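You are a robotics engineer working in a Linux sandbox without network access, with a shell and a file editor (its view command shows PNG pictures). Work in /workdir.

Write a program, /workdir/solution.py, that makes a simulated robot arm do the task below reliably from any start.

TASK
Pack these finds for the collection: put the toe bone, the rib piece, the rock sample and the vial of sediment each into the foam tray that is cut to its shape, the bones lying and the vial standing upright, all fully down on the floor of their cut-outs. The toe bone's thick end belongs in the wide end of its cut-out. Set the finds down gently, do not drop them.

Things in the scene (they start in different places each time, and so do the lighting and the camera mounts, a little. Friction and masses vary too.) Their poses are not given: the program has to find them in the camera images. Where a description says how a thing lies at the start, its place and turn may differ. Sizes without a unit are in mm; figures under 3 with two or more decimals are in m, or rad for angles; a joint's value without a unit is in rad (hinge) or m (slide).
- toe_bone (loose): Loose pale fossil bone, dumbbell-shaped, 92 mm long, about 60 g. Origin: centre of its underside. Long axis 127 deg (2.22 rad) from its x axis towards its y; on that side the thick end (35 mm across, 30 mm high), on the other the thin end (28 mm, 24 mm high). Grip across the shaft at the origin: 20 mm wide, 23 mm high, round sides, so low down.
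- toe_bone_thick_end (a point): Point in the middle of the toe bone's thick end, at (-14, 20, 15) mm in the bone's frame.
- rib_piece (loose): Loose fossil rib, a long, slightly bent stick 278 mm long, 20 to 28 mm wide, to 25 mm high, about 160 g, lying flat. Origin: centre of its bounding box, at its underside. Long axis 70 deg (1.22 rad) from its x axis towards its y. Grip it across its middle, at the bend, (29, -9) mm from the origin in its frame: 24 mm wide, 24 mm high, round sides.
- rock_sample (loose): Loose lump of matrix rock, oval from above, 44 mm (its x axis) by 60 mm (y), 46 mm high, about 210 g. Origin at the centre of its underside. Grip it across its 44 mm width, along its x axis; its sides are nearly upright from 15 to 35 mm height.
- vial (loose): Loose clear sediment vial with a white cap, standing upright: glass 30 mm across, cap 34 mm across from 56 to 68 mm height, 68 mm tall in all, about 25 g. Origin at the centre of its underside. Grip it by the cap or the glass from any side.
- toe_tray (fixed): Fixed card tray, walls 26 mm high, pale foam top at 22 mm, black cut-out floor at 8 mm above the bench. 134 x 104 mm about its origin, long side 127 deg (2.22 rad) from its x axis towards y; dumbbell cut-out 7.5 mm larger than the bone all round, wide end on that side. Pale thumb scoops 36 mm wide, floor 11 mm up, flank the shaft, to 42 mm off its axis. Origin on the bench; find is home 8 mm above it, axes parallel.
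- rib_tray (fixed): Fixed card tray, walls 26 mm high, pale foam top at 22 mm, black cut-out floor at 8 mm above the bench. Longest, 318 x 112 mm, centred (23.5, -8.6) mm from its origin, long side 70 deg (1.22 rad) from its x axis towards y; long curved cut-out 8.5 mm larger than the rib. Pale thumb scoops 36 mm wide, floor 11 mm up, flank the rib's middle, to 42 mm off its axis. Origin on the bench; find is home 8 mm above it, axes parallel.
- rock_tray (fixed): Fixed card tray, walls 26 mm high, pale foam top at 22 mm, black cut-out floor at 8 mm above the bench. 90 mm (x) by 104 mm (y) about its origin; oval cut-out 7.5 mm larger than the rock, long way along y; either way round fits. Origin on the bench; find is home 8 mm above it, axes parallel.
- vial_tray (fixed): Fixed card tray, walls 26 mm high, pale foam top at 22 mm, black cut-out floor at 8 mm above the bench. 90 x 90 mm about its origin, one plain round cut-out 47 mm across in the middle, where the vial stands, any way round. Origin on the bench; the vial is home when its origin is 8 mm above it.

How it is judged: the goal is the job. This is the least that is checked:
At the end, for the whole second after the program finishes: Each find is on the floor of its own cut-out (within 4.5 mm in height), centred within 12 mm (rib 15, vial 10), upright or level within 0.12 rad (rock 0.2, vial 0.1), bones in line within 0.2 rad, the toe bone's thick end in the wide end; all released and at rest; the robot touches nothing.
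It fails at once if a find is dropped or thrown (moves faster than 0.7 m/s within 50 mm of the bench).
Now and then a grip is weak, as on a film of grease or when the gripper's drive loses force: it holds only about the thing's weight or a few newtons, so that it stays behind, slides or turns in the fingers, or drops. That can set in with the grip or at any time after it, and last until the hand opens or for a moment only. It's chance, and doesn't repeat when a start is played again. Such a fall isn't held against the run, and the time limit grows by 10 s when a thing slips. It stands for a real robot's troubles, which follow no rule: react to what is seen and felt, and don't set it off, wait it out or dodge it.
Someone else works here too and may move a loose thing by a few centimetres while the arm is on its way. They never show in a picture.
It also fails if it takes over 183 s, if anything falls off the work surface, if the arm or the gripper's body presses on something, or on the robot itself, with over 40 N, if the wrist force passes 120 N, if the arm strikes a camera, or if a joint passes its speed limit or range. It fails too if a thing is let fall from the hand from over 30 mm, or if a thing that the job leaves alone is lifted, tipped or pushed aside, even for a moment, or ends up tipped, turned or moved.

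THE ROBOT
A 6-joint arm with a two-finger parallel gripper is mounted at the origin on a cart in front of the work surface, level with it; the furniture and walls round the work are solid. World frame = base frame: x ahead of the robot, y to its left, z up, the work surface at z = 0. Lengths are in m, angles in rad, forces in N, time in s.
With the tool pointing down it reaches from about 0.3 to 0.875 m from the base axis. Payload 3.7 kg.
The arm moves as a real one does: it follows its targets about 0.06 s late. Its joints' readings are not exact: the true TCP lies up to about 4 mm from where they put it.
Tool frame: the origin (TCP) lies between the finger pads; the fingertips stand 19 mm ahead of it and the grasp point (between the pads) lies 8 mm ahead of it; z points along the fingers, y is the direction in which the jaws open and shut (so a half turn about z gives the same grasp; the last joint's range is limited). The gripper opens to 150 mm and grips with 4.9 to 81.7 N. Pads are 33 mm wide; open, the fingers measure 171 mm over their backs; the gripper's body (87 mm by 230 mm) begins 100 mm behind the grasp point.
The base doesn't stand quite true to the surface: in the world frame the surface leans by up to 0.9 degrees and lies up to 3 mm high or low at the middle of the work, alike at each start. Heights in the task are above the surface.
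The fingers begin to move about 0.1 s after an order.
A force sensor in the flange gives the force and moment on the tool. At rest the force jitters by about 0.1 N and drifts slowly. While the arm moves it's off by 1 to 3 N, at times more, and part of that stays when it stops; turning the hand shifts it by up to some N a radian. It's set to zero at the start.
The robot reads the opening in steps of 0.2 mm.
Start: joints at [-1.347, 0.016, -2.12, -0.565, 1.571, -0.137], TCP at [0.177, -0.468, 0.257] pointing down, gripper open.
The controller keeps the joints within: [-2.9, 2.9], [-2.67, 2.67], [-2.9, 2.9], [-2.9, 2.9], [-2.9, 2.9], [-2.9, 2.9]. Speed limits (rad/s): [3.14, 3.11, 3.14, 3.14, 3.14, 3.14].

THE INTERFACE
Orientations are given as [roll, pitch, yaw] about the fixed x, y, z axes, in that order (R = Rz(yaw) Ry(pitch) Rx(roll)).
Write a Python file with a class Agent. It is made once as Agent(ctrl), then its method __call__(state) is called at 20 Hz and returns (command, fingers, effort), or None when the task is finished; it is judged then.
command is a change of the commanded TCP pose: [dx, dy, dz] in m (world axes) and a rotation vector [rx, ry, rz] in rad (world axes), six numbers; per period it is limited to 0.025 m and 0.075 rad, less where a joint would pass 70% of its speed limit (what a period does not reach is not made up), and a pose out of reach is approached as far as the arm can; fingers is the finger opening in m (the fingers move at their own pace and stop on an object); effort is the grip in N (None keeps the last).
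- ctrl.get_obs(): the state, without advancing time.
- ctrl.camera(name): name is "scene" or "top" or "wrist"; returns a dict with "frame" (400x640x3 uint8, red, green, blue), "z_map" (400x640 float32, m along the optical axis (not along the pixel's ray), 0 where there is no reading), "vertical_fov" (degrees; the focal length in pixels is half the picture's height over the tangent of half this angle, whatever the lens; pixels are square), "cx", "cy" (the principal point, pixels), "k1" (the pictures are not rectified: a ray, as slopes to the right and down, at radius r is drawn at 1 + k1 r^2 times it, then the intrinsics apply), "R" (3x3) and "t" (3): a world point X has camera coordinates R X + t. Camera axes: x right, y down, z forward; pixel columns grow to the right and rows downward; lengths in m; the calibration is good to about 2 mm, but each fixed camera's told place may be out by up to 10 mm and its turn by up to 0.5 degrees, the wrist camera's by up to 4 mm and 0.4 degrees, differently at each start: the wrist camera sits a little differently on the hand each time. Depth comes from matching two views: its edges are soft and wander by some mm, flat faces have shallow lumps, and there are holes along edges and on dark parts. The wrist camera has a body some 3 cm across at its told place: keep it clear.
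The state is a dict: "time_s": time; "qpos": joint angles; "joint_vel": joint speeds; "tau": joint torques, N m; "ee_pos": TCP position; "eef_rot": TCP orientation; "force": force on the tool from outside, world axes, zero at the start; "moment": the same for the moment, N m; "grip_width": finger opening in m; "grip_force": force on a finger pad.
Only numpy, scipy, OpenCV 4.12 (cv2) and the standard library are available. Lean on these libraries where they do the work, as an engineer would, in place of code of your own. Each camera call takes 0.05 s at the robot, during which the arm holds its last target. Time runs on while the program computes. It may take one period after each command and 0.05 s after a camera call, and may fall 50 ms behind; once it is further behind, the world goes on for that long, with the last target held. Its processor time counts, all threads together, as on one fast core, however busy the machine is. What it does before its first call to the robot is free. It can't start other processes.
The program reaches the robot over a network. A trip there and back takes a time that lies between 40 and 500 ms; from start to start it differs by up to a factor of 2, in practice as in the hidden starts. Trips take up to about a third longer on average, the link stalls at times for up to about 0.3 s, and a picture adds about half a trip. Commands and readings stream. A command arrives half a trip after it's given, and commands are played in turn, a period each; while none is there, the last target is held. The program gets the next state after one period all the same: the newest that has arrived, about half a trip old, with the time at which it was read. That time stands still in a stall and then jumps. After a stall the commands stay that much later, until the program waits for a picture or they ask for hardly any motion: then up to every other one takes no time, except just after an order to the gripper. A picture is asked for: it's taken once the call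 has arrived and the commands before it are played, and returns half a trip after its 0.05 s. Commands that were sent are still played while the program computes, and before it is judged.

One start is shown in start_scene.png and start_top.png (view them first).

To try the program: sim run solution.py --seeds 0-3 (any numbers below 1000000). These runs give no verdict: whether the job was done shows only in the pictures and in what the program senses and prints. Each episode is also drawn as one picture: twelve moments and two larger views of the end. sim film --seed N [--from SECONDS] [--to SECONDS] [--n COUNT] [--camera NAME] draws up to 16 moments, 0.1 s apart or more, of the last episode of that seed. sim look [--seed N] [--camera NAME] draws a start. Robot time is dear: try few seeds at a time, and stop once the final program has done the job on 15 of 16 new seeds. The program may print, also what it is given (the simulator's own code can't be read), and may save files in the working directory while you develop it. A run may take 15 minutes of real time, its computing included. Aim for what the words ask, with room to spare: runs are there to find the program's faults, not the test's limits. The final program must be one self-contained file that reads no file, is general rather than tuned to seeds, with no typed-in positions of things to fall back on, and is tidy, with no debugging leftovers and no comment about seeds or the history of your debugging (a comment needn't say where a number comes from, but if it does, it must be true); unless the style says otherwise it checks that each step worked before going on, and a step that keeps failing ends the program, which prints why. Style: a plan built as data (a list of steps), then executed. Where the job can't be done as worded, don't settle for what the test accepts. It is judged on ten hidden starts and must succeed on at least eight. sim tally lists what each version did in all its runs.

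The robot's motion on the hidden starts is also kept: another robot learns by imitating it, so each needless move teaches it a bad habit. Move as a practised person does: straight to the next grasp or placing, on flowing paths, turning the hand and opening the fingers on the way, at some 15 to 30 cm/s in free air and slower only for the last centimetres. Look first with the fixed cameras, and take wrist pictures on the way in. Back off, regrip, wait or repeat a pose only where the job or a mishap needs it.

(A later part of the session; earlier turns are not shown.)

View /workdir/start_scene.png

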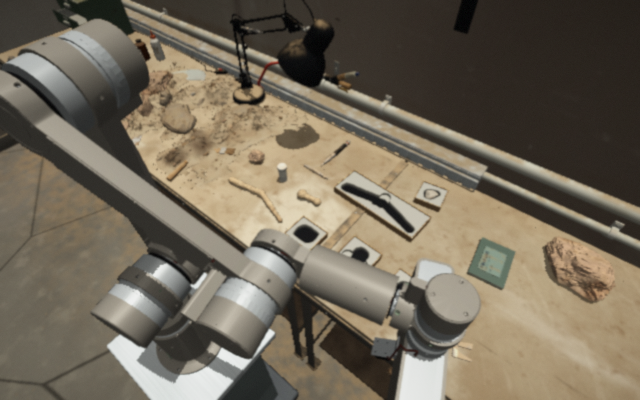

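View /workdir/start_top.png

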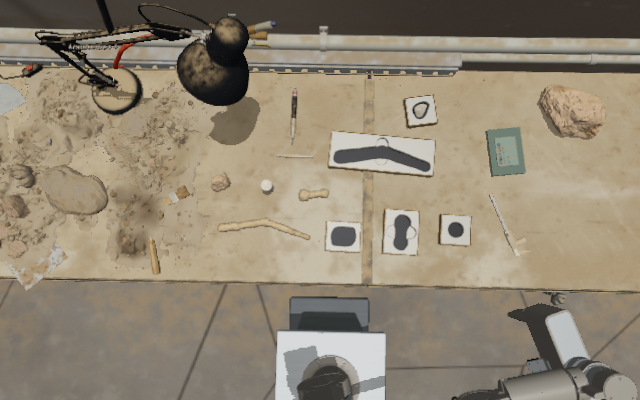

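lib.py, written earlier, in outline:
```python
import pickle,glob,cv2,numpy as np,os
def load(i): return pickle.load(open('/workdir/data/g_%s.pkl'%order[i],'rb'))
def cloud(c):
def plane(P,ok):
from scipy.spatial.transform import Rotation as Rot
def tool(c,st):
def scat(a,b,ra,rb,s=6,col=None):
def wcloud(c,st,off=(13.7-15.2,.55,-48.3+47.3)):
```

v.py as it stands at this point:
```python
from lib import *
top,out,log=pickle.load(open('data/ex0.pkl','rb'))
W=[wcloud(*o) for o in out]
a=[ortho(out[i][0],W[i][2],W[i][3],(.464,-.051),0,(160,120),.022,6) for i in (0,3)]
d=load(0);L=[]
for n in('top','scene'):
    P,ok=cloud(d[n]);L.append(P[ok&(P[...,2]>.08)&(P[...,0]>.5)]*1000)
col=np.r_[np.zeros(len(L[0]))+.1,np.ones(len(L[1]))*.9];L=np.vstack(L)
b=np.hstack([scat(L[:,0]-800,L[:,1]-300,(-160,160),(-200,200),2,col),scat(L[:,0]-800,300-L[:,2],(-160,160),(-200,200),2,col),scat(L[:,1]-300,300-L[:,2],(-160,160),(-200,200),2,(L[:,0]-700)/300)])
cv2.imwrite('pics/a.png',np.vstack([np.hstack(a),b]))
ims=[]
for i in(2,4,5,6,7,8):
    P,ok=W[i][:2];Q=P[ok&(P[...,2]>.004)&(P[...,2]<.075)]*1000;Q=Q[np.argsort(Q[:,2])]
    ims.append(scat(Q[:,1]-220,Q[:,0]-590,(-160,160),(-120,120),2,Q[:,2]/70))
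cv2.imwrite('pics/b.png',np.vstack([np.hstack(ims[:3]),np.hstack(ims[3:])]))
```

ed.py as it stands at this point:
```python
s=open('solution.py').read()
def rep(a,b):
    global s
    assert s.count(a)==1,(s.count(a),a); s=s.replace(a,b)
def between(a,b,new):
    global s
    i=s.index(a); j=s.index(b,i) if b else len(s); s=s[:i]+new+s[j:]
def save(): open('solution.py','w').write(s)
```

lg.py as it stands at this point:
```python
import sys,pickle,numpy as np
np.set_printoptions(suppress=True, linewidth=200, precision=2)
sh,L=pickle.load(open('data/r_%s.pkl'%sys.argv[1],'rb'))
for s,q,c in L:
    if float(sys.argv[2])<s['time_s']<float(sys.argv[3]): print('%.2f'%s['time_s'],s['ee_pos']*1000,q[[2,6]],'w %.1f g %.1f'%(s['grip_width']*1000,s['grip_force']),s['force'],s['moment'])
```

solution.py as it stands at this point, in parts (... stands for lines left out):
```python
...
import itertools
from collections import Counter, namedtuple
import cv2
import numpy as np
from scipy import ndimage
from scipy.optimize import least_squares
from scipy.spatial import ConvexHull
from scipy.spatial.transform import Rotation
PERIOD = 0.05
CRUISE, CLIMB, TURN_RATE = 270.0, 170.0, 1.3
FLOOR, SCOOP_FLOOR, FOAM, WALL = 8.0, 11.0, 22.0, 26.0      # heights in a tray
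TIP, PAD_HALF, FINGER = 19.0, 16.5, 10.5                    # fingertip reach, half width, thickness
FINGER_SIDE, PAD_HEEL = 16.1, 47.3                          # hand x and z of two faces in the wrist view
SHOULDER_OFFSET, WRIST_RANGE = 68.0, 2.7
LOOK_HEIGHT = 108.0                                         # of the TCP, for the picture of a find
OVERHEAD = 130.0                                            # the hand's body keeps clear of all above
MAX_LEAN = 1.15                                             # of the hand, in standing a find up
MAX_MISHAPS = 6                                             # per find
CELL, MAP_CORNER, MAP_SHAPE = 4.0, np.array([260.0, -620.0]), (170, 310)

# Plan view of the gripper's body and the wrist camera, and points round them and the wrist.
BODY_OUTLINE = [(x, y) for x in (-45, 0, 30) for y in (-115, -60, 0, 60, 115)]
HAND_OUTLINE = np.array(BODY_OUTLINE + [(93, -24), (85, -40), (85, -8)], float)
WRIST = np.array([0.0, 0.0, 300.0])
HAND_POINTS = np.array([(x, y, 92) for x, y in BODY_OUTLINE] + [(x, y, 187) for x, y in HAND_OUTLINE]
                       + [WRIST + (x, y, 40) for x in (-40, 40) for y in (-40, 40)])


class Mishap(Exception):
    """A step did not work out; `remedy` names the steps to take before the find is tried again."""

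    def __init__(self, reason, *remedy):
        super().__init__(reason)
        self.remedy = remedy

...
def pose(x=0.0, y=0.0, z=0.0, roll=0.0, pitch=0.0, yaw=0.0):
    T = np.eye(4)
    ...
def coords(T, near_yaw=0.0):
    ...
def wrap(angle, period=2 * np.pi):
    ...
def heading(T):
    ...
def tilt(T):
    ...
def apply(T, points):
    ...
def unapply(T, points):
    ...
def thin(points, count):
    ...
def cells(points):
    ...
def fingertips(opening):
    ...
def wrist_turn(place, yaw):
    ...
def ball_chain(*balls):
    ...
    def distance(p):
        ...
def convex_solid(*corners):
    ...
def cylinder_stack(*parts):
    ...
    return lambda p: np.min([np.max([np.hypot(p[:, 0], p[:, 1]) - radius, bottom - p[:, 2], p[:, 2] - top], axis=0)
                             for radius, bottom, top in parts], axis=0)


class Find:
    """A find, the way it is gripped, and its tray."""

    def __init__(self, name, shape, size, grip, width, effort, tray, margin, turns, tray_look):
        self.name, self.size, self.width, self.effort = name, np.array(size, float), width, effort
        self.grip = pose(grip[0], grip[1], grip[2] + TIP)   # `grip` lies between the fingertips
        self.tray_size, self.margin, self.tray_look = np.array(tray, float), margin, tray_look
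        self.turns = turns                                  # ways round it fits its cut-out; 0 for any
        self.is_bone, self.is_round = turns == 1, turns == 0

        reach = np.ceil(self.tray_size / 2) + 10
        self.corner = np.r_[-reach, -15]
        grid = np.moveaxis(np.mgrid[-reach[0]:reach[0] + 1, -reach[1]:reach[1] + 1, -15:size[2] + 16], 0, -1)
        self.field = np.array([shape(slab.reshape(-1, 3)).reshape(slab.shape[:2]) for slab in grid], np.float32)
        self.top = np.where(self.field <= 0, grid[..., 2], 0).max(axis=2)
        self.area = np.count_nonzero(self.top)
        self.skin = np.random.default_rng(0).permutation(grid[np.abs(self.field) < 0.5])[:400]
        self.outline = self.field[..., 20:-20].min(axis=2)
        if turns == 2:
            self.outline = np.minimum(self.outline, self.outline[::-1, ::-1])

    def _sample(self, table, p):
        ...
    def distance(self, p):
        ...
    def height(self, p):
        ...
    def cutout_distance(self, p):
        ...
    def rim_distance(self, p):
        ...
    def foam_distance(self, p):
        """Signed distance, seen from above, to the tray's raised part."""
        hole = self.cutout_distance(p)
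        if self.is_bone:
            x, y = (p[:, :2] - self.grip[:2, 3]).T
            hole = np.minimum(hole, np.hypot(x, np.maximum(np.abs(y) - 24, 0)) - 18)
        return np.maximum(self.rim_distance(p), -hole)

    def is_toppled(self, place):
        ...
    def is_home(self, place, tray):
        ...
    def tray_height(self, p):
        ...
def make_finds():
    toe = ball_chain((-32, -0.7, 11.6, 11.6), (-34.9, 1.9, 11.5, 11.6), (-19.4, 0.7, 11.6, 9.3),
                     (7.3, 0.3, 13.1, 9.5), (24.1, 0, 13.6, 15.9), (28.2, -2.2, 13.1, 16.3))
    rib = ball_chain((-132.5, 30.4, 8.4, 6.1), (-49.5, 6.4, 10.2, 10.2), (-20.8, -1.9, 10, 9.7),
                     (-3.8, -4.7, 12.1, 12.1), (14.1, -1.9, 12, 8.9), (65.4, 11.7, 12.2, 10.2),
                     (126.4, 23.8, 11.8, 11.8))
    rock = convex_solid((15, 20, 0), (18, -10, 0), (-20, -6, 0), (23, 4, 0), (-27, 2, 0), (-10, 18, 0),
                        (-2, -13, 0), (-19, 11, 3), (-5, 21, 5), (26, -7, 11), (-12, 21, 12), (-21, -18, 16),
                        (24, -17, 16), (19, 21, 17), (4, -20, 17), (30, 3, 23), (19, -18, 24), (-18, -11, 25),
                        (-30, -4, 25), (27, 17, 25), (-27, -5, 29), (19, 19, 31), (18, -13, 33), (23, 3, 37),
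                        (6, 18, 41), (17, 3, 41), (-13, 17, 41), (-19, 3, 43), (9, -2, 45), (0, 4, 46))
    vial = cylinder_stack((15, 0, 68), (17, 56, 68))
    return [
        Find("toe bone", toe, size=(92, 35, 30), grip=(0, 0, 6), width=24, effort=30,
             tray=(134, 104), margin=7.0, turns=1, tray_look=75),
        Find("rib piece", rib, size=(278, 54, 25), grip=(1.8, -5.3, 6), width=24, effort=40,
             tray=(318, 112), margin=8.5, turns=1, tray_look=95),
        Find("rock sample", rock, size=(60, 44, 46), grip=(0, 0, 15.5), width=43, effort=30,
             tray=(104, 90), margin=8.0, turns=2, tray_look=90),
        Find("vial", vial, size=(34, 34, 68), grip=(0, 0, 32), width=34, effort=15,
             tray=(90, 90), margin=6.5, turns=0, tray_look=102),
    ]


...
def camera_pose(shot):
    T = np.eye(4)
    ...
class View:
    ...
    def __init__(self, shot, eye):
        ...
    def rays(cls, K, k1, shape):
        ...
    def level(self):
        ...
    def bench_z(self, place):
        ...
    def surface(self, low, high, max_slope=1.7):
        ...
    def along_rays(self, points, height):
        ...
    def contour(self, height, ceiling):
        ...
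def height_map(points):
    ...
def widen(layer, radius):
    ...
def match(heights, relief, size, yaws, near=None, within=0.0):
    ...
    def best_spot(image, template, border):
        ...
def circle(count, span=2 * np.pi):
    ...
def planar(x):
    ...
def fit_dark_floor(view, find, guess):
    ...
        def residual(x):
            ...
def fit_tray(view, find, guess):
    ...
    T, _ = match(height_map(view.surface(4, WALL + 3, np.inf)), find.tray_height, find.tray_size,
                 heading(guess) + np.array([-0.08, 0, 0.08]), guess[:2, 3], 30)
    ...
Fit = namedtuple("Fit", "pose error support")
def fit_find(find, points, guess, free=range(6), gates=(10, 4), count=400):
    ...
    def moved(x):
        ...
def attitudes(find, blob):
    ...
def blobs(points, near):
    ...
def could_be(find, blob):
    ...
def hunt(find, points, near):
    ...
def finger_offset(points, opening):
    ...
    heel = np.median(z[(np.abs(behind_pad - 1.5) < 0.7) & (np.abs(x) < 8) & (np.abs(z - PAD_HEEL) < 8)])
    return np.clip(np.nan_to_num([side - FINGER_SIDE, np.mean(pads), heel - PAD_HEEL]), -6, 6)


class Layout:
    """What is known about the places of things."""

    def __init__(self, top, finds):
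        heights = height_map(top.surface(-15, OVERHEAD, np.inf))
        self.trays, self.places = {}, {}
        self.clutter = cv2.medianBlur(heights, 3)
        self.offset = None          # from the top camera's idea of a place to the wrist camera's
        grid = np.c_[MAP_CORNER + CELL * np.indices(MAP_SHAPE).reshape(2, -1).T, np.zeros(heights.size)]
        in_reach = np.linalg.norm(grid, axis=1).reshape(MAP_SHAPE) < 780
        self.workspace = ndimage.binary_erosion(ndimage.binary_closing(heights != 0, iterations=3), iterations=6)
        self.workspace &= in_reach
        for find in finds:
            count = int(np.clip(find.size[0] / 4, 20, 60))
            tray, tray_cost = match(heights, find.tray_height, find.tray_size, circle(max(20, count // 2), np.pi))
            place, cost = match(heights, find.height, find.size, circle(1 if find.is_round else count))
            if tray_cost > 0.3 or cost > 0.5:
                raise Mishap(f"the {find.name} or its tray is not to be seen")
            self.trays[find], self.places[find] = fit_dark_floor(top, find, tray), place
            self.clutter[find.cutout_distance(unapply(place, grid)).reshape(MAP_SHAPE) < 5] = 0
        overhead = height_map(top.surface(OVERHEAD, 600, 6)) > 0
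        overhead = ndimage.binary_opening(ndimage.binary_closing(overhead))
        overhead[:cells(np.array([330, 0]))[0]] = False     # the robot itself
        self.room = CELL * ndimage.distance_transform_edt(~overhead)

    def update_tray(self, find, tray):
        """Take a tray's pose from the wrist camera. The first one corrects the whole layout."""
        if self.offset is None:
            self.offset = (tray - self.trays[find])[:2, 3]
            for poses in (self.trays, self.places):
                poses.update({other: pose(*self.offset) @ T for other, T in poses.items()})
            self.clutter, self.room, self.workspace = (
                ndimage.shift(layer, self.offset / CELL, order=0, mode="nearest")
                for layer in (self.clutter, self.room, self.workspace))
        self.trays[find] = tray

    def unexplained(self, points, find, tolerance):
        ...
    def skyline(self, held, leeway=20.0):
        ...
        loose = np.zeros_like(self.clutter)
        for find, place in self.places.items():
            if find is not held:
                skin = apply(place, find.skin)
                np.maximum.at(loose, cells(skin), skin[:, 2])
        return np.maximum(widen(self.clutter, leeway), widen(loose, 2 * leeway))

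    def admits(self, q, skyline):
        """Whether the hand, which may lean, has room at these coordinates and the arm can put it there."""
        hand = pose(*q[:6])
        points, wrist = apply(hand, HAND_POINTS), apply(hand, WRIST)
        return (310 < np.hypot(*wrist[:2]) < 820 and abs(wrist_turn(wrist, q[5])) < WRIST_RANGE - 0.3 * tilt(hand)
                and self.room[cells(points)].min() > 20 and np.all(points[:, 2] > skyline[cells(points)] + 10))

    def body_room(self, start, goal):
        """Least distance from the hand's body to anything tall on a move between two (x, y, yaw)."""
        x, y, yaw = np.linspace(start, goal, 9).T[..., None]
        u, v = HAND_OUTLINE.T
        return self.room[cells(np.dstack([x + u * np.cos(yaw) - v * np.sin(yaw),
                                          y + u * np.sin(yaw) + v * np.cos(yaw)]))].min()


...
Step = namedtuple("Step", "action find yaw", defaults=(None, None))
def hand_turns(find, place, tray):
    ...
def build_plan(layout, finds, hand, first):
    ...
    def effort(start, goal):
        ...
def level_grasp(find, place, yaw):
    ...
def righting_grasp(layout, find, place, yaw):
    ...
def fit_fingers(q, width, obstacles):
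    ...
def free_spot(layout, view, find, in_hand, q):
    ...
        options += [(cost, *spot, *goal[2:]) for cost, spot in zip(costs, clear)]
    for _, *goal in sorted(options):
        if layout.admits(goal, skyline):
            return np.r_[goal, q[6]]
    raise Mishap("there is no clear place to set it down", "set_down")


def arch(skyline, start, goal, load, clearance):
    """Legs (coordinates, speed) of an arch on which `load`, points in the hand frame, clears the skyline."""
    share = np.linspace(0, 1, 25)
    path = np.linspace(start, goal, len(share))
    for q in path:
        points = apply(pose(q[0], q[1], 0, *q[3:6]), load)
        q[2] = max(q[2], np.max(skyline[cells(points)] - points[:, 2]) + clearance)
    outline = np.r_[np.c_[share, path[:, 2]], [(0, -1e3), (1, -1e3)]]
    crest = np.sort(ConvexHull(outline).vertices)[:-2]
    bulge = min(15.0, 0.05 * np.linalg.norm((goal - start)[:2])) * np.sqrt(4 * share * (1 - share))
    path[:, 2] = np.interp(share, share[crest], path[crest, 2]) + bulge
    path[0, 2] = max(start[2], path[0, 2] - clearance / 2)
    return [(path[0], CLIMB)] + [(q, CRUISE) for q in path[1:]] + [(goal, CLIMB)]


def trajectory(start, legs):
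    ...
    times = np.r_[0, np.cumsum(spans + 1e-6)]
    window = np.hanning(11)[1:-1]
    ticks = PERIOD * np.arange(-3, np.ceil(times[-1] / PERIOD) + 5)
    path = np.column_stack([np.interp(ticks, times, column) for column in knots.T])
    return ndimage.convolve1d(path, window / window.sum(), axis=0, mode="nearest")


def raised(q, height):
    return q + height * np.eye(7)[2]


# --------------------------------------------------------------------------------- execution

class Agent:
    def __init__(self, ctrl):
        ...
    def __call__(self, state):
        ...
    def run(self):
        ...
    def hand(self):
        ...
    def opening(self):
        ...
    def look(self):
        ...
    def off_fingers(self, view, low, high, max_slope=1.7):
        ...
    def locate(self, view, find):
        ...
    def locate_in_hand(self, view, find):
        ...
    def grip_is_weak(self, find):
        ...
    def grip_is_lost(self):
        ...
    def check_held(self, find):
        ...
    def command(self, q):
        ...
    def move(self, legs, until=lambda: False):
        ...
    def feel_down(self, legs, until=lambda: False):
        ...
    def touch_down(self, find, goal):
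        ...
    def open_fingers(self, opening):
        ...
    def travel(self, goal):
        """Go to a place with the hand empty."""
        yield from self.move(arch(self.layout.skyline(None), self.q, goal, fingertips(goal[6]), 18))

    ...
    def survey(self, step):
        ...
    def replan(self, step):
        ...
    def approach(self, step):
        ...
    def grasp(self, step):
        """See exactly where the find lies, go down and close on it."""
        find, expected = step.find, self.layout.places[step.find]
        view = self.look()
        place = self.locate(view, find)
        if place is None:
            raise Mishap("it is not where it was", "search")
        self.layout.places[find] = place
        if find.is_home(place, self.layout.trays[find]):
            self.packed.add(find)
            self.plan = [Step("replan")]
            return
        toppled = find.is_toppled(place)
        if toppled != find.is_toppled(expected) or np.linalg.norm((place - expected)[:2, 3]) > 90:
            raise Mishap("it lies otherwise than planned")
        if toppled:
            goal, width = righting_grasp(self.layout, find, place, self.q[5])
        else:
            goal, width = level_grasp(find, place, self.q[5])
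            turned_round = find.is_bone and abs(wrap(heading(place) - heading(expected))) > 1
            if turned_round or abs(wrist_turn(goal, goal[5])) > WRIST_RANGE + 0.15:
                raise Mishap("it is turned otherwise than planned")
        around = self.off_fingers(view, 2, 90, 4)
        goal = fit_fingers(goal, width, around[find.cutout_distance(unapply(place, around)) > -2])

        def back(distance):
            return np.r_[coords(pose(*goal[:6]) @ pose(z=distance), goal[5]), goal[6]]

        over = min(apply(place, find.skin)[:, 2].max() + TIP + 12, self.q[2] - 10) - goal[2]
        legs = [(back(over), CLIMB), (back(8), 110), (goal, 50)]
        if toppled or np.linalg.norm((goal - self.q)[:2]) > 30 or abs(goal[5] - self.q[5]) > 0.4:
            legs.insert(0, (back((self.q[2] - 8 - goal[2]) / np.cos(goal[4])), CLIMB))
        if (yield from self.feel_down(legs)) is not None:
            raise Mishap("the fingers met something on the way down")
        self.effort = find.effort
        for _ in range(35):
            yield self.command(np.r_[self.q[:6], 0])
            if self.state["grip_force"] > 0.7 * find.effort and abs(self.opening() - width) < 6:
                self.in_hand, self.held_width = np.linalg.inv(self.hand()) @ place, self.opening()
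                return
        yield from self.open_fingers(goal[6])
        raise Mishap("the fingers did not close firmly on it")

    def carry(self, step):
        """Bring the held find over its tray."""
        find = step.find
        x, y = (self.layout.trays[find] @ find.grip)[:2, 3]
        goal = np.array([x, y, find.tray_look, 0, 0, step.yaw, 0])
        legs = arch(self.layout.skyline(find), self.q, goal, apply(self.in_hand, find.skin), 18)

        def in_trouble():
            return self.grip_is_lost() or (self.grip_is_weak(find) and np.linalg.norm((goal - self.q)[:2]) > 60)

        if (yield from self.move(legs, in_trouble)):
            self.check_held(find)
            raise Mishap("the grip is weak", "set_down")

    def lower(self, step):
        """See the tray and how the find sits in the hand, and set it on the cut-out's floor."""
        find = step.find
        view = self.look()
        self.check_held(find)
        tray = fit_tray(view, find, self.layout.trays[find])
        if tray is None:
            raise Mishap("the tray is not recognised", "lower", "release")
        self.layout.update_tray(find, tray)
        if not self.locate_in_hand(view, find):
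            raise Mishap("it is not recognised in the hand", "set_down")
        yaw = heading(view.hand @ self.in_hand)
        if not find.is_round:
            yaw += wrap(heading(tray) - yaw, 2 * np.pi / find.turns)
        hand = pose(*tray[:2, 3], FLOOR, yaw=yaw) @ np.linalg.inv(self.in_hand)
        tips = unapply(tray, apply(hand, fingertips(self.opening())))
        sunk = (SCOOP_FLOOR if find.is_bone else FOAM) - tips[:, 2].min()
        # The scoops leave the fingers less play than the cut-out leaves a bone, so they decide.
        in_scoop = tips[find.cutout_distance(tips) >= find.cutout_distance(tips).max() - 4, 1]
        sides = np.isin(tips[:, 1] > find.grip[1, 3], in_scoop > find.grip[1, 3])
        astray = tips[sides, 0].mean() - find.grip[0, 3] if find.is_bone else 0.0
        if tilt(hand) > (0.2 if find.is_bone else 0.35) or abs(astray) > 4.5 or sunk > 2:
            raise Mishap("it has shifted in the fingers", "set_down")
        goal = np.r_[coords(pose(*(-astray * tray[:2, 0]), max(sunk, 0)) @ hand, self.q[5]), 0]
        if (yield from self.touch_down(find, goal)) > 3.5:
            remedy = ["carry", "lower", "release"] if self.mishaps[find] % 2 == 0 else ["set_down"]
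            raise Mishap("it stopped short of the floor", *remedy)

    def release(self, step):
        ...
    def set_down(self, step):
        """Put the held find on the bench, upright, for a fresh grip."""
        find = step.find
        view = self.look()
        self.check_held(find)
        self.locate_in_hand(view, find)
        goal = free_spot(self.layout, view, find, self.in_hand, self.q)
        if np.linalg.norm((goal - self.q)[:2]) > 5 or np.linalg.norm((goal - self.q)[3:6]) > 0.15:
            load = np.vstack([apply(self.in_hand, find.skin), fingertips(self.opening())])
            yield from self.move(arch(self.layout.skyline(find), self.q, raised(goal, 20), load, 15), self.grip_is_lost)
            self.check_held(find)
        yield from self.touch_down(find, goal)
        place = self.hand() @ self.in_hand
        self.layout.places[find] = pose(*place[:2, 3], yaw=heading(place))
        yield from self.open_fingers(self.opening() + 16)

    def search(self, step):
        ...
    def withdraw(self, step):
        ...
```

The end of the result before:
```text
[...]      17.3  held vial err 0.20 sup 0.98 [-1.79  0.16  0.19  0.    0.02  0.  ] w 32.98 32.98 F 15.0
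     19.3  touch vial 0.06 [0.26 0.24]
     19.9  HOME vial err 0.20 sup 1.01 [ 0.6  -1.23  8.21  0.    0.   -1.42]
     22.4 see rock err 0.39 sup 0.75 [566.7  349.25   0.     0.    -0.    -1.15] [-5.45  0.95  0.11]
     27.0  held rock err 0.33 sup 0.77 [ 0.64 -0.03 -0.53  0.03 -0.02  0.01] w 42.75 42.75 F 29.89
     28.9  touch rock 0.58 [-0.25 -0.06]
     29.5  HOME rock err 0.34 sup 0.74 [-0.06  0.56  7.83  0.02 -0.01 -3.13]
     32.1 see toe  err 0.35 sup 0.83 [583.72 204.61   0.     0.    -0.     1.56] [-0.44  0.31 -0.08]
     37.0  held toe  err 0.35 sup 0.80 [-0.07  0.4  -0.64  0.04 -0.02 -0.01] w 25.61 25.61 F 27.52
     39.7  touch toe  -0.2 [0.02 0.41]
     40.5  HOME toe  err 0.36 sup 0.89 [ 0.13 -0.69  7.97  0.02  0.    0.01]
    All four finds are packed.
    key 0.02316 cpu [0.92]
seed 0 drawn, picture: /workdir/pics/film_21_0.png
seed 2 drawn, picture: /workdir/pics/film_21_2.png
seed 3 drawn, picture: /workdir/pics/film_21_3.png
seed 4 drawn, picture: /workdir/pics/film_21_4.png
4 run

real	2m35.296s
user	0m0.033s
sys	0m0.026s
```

```bash
cd /workdir; cat > v.py <<'E'
from lib import *
H=[];L=[];col=[];cl=[]
for i in range(0,12):
  d=load(i)
  for n in('top','scene'):
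    c=d[n];z=cv2.medianBlur(c['z_map'],3);g=np.hypot(cv2.Sobel(z,-1,1,0),cv2.Sobel(z,-1,0,1))/8/(np.maximum(z,.01)/400)
    T,ok=tool(c,d['st']);m=ok&(g<4)&(abs(T[...,:2]).max(-1)<.16)&(T[...,2]<.03);H.append(T[m][::6 if n=='scene' else 1]*1000);col.append(np.full(len(H[-1]),.1 if n=='top' else .9))
    if i in(2,):
        P,ok=cloud(c);L.append(P[ok&(g<6)&(P[...,2]>.08)&(P[...,0]>.5)&(P[...,0]<.92)]*1000);cl.append(np.full(len(L[-1]),.1 if n=='top' else .9))
H=np.vstack(H);col=np.concatenate(col);L=np.vstack(L);cl=np.concatenate(cl)
a=np.hstack([scat(H[:,0],H[:,1],(-160,160),(-200,200),2,-H[:,2]/400),scat(H[:,0],H[:,2]+200,(-160,160),(-200,200),2,col),scat(H[:,1],H[:,2]+200,(-160,160),(-200,200),2,col)])
b=np.hstack([scat(L[:,0]-800,L[:,1]-300,(-160,160),(-200,200),2,(L[:,2]-250)/200),scat(L[:,0]-800,300-L[:,2],(-160,160),(-200,200),2,cl),scat(L[:,1]-300,300-L[:,2],(-160,160),(-200,200),2,cl)])
cv2.imwrite('pics/a.png',np.vstack([a,b]))
E
python3 v.py
```

View /workdir/pics/a.png

View /workdir/pics/film_21_2.png

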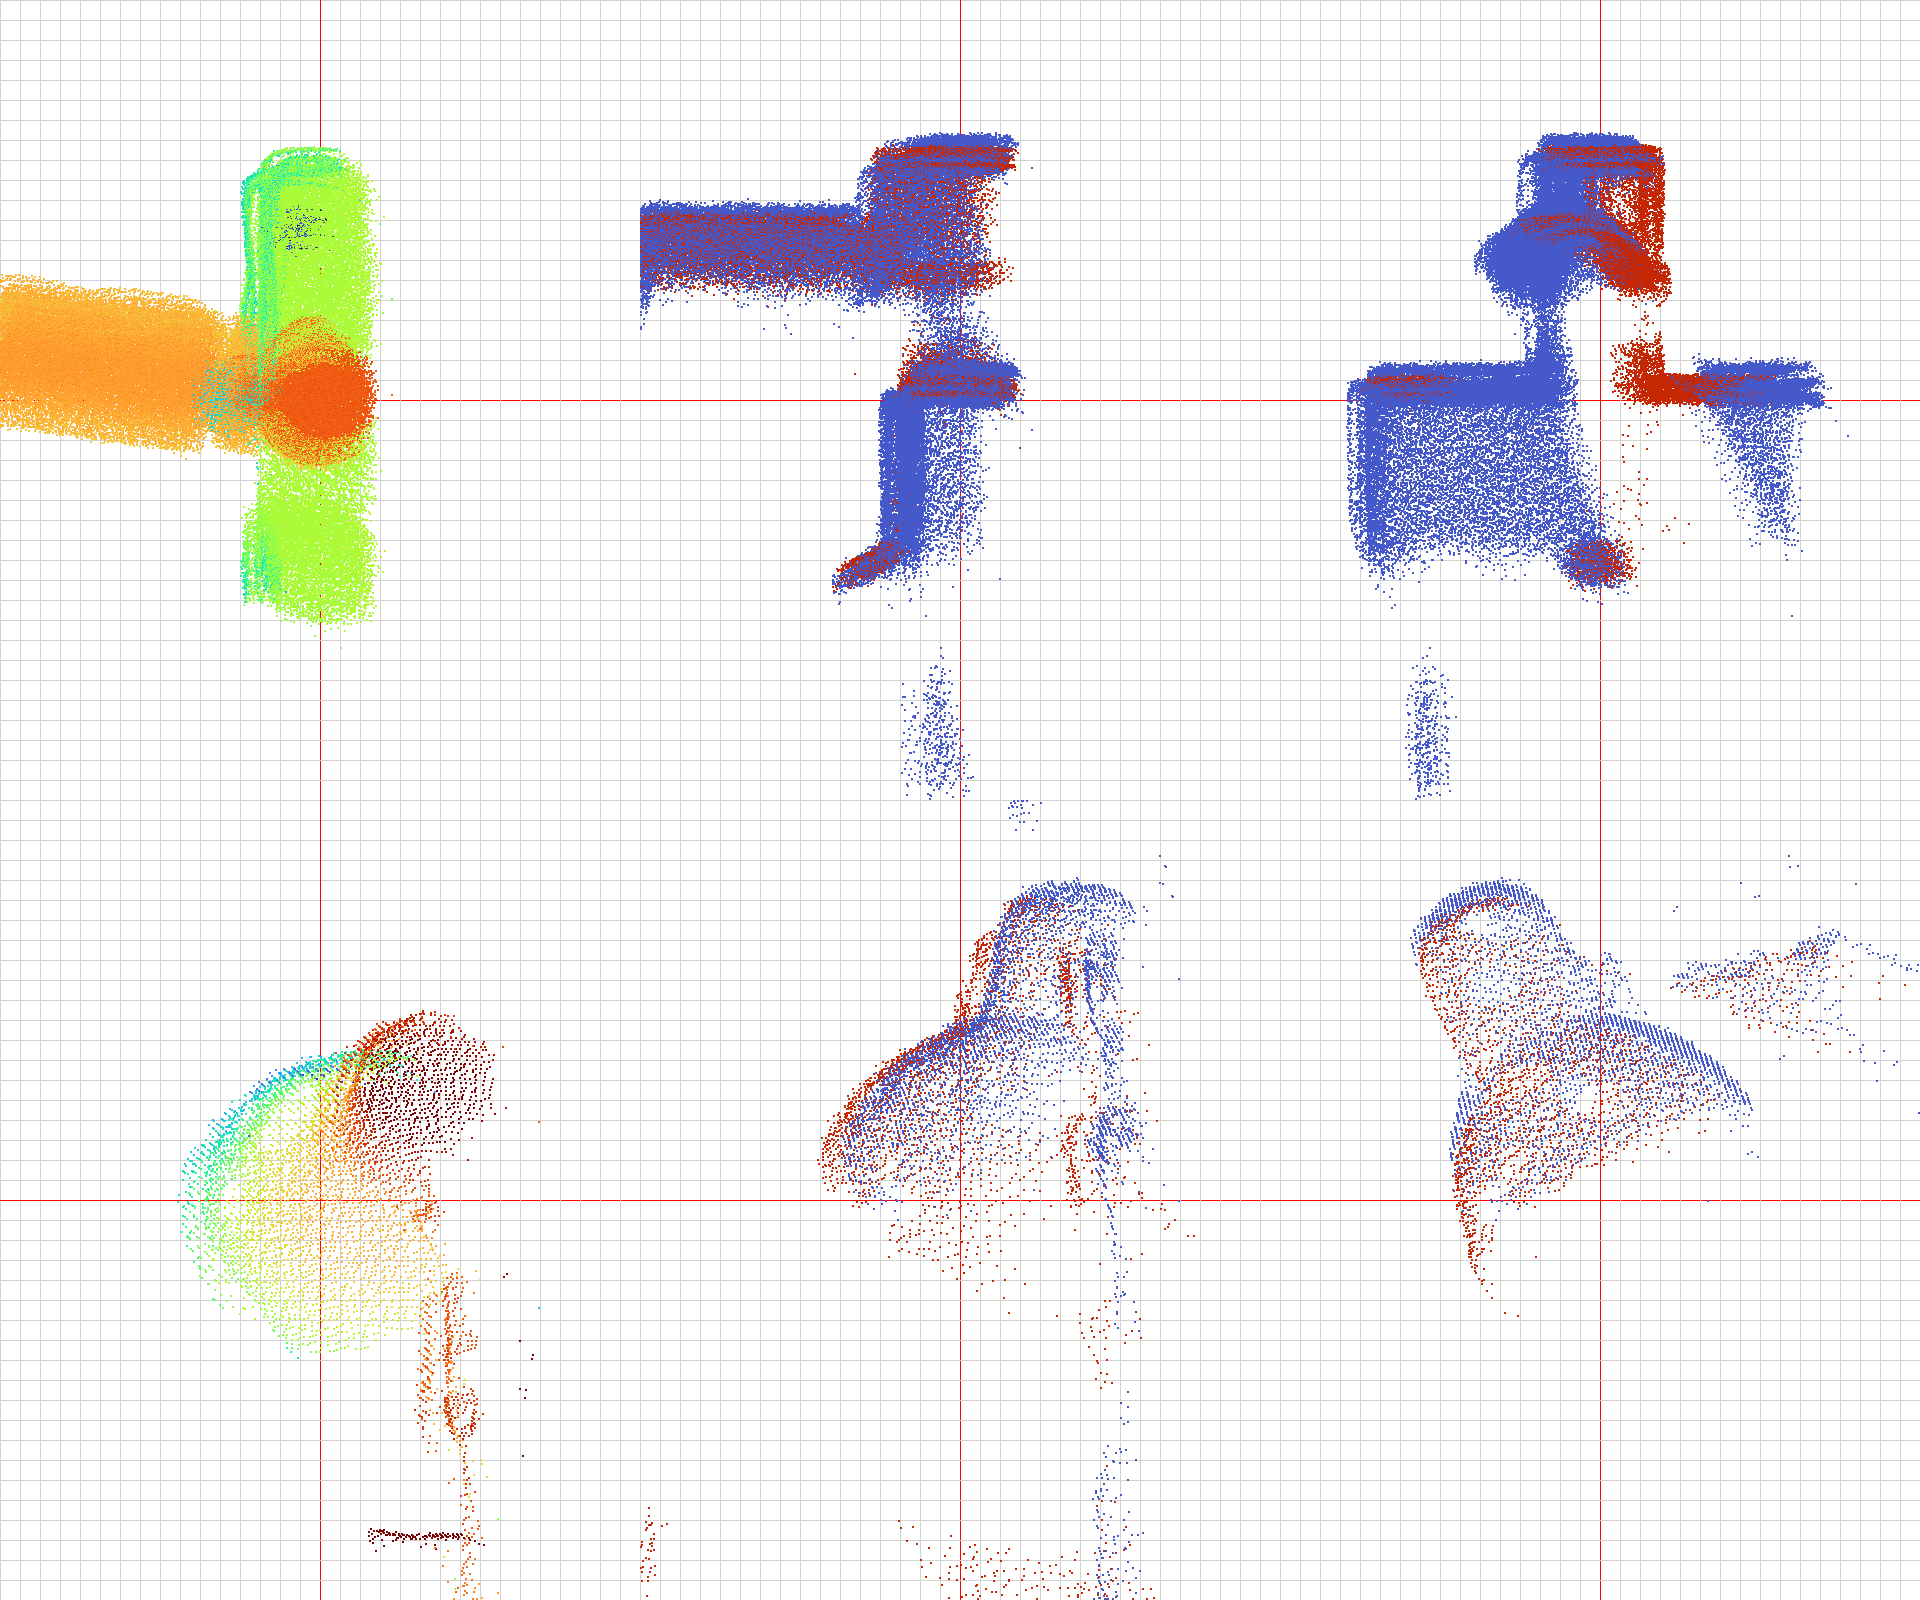

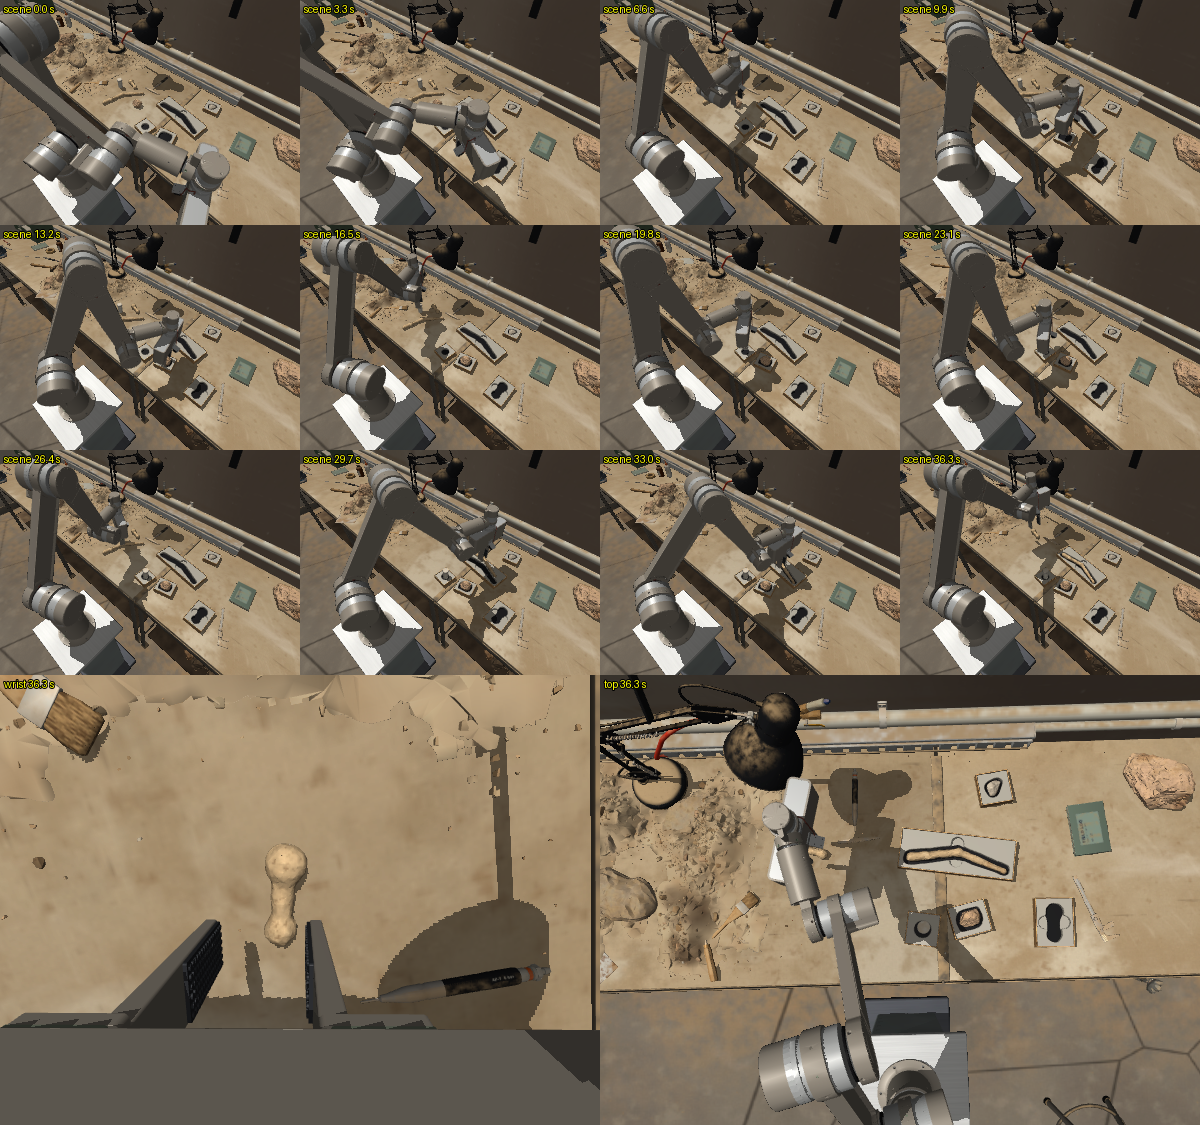

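```bash
cd /workdir; cat > e2.py <<'E'
from ed import *
between('# Plan view of the gripper','class Mishap','''# Points round the gripper's body, the wrist camera and the wrist, in the hand frame.
WRIST = np.array([0.0, 0.0, 265.0])
HAND_POINTS = np.array([(x, y, z) for x in (-27, 27) for y in (-115, -75, -35, 35, 75, 115) for z in (100, 208)]
                       + [(0, -115, 208), (0, 115, 208), (-60, 0, 100), (93, -24, 200), (85, -40, 200), (85, -8, 200),
                          (93, -24, 170)] + [(x, y, z) for x in (-25, 25) for y in (-25, 25) for z in (265, 325)], float)


''')
rep("def __init__(self, top, finds):","def __init__(self, top, scene, finds):")
between("        overhead = height_map(top","    def update_tray",'''        tall = np.vstack([view.surface(OVERHEAD, 600, 6) for view in (top, scene)])
        tall = tall[tall[:, 0] > ROBOT_FRONT]
        overhead = ndimage.binary_opening(ndimage.binary_closing(height_map(tall) > 0))
        self.room = CELL * ndimage.distance_transform_edt(~overhead)
        lowest = np.full(MAP_SHAPE, np.inf)
        np.minimum.at(lowest, cells(tall), tall[:, 2])
        self.ceiling = -widen(np.where(overhead, -lowest, -np.inf), 36)

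''')
rep("MAX_LEAN = ","ROBOT_FRONT = 330.0                                         # the robot starts wholly behind this x\nMAX_LEAN = ")
rep("self.clutter, self.room, self.workspace = (","self.clutter, self.room, self.ceiling, self.workspace = (")
rep("in (self.clutter, self.room, self.workspace))","in (self.clutter, self.room, self.ceiling, self.workspace))")
rep('''    def admits(''','''    def headroom(self, points):
        """Least distance from the points to anything overhead."""
        index = cells(points)
        return np.hypot(self.room[index], np.maximum(self.ceiling[index] - points[..., 2], 0)).min(axis=-1)

    def duck(self, q, margin=24.0):
        """The least lean about the fingertips, as a rotation vector, that keeps the hand clear of things overhead."""
        hand = pose(*q[:6])
        points, tips = apply(hand, HAND_POINTS), apply(hand, np.array([0, 0, -TIP]))
        if self.headroom(points) >= margin:
            return np.zeros(3)
        away_x, away_y = (self.room[cells(q[:2] + step)] - self.room[cells(q[:2] - step)] for step in 24 * np.eye(2))
        leans = np.outer(np.linspace(0, 0.45, 16), [-away_y, away_x, 0]) / max(np.hypot(away_x, away_y), 1)
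        rooms = [self.headroom(tips + Rotation.from_rotvec(lean).apply(points - tips)) for lean in leans]
        return leans[np.argmax(np.minimum(rooms, margin))]

    def admits(''')
rep("self.room[cells(points)].min() > 20 and","self.headroom(points) > 24 and")
rep("u, v = HAND_OUTLINE.T","u, v, _ = HAND_POINTS.T")
between("    for q in path:\n        points = apply(pose(q[0]","    path[0, 2] = max(",'''
    def envelope(values):
        crest = np.sort(ConvexHull(np.r_[np.c_[share, values], [(0, -1e3), (1, -1e3)]]).vertices)[:-2]
        return np.interp(share, share[crest], values[crest])

    def heights(path):
        loads = np.array([apply(pose(q[0], q[1], 0, *q[3:6]), load) for q in path])
        needed = (skyline[cells(loads)] - loads[..., 2]).max(axis=1) + clearance
        bulge = min(15.0, 0.05 * np.linalg.norm((goal - start)[:2])) * np.sqrt(4 * share * (1 - share))
        return envelope(np.maximum(needed, np.linspace(start[2], goal[2], len(share)))) + bulge

    path[:, 2] = heights(path)
    leans = np.array([layout.duck(q) for q in path])
    angles = np.linalg.norm(leans, axis=1)
    if angles.any():
        steepest = leans[angles.argmax()] / angles.max()
        angles = ndimage.grey_dilation(angles, structure=-0.03 * np.abs(np.arange(-15, 16)), mode="nearest")
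        path = np.array([leaned(q, angle * steepest) for q, angle in zip(path, angles)])
        path[:, 2] = heights(path)
        goal = leaned(goal, angles[-1] * steepest)
''')
rep('''def arch(skyline, start, goal, load, clearance):
    """Legs (coordinates, speed) of an arch on which `load`, points in the hand frame, clears the skyline."""
''','''def arch(layout, held, start, goal, load, clearance=18.0):
    """Legs (coordinates, speed) of an arch on which `load`, points in the hand frame, clears the skyline.

    The hand leans away from things overhead where it has to.
    """
    skyline = layout.skyline(held)
''')
rep('''def raised(q''','''def leaned(q, lean):
    hand = pose(*q[:6]) @ pose(z=-TIP)
    hand[:3, :3] = Rotation.from_rotvec(lean).as_matrix() @ hand[:3, :3]
    return np.r_[coords(hand @ pose(z=TIP), q[5]), q[6:]]


def raised(q''')
rep("arch(self.layout.skyline(None), self.q, goal, fingertips(goal[6]), 18)","arch(self.layout, None, self.q, goal, fingertips(goal[6]))")
rep("arch(self.layout.skyline(find), self.q, goal, apply(self.in_hand, find.skin), 18)","arch(self.layout, find, self.q, goal, apply(self.in_hand, find.skin))")
rep("arch(self.layout.skyline(find), self.q, raised(goal, 20), load, 15)","arch(self.layout, find, self.q, raised(goal, 20), load)")
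rep('''        around = self.off''','''        goal = leaned(goal, self.layout.duck(goal, margin=5))
        around = self.off''')
rep('''        def back(distance):
            return np.r_[coords(pose(*goal[:6]) @ pose(z=distance), goal[5]), goal[6]]
''','''        def back(distance):
            q = np.r_[coords(pose(*goal[:6]) @ pose(z=distance), goal[5]), goal[6]]
            return leaned(q, self.layout.duck(q)) if distance > 10 else q
''')
rep("grip=(0, 0, 6), width=24, effort=30,\n             tray=(134, 104),","grip=(-2.5, 0, 6), width=22, effort=25,\n             tray=(134, 104), scoops=(0, 0),")
rep("tray=(318, 112),","tray=(318, 112), scoops=(1.8, -5.3),")
rep("turns, tray_look):","turns, tray_look, scoops=None):")
rep("        self.is_bone, self","        self.scoops = scoops                                # the point midway between the thumb scoops\n        self.is_bone, self")
rep("(p[:, :2] - self.grip[:2, 3]).T","(p[:, :2] - self.scoops).T")
between("        in_scoop = tips","        if tilt(hand) >",'''        astray = 0.0
        if find.is_bone:
            reach = np.maximum(find.cutout_distance(tips), 0.1).reshape(-1, 2).mean(axis=0)
            astray = np.average(tips[:, 0].reshape(-1, 2).mean(axis=0), weights=reach) - find.scoops[0]
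''')
rep("abs(astray) > 4.5","abs(astray) > find.margin - 1.2")
rep("(310 < np.hypot(*wrist","(320 < np.hypot(*wrist")
save()
E
python3 e2.py; cat > v.py <<'E'
from lib import *
import solution as S
np.set_printoptions(suppress=True, linewidth=200, precision=2)
F=S.make_finds();S.make_finds=lambda:F
class C:
    def camera(s,n): return d[n]
ims=[]
for i in (0,2,7,11):
    d=load(i);a=S.Agent(C());a.state=d['st'];a.survey(None);L=a.layout
    print([L.duck(np.array([x,265,z,0,0,1.4]),m) for x in(640,680) for z,m in((25,5),(35,5),(61,24),(108,24))])
    im=cv2.applyColorMap(np.clip((L.ceiling-130)/250*255,0,255).astype('u1'),cv2.COLORMAP_TURBO);im[L.room>0]//=2;im[L.workspace&(L.clutter<8)]+=40
    ims.append(cv2.resize(im[::-1,::-1],None,fx=3,fy=3,interpolation=0));print(L.ceiling[115:140:2,221])
cv2.imwrite('pics/a.png',np.vstack([np.hstack(ims[:2]),np.hstack(ims[2:])]))
sh,L=pickle.load(open('data/r_0.02316.pkl','rb'))
k=np.argmax([np.linalg.norm(l[0]['force']) for l in L])
for s,q,c in L[k-14:k+8]: print('%.2f'%s['time_s'],s['ee_pos']*1000,q[[2,6]],'w %.1f g %.1f'%(s['grip_width']*1000,s['grip_force']),s['force'])
E
python3 v.py
```

View /workdir/pics/a.png

```text
Traceback (most recent call last):
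  File "/workdir/v.py", line 9, in <module>
    d=load(i);a=S.Agent(C());a.state=d['st'];a.survey(None);L=a.layout
                                             ~~~~~~~~^^^^^^
  File "/workdir/solution.py", line 900, in survey
    self.layout = Layout(View(top, np.linalg.inv(self.bench) @ camera_pose(top)).level(), self.finds)
                  ~~~~~~^^^^^^^^^^^^^^^^^^^^^^^^^^^^^^^^^^^^^^^^^^^^^^^^^^^^^^^^^^^^^^^^^^^^^^^^^^^^^
TypeError: Layout.__init__() missing 1 required positional argument: 'finds'
```

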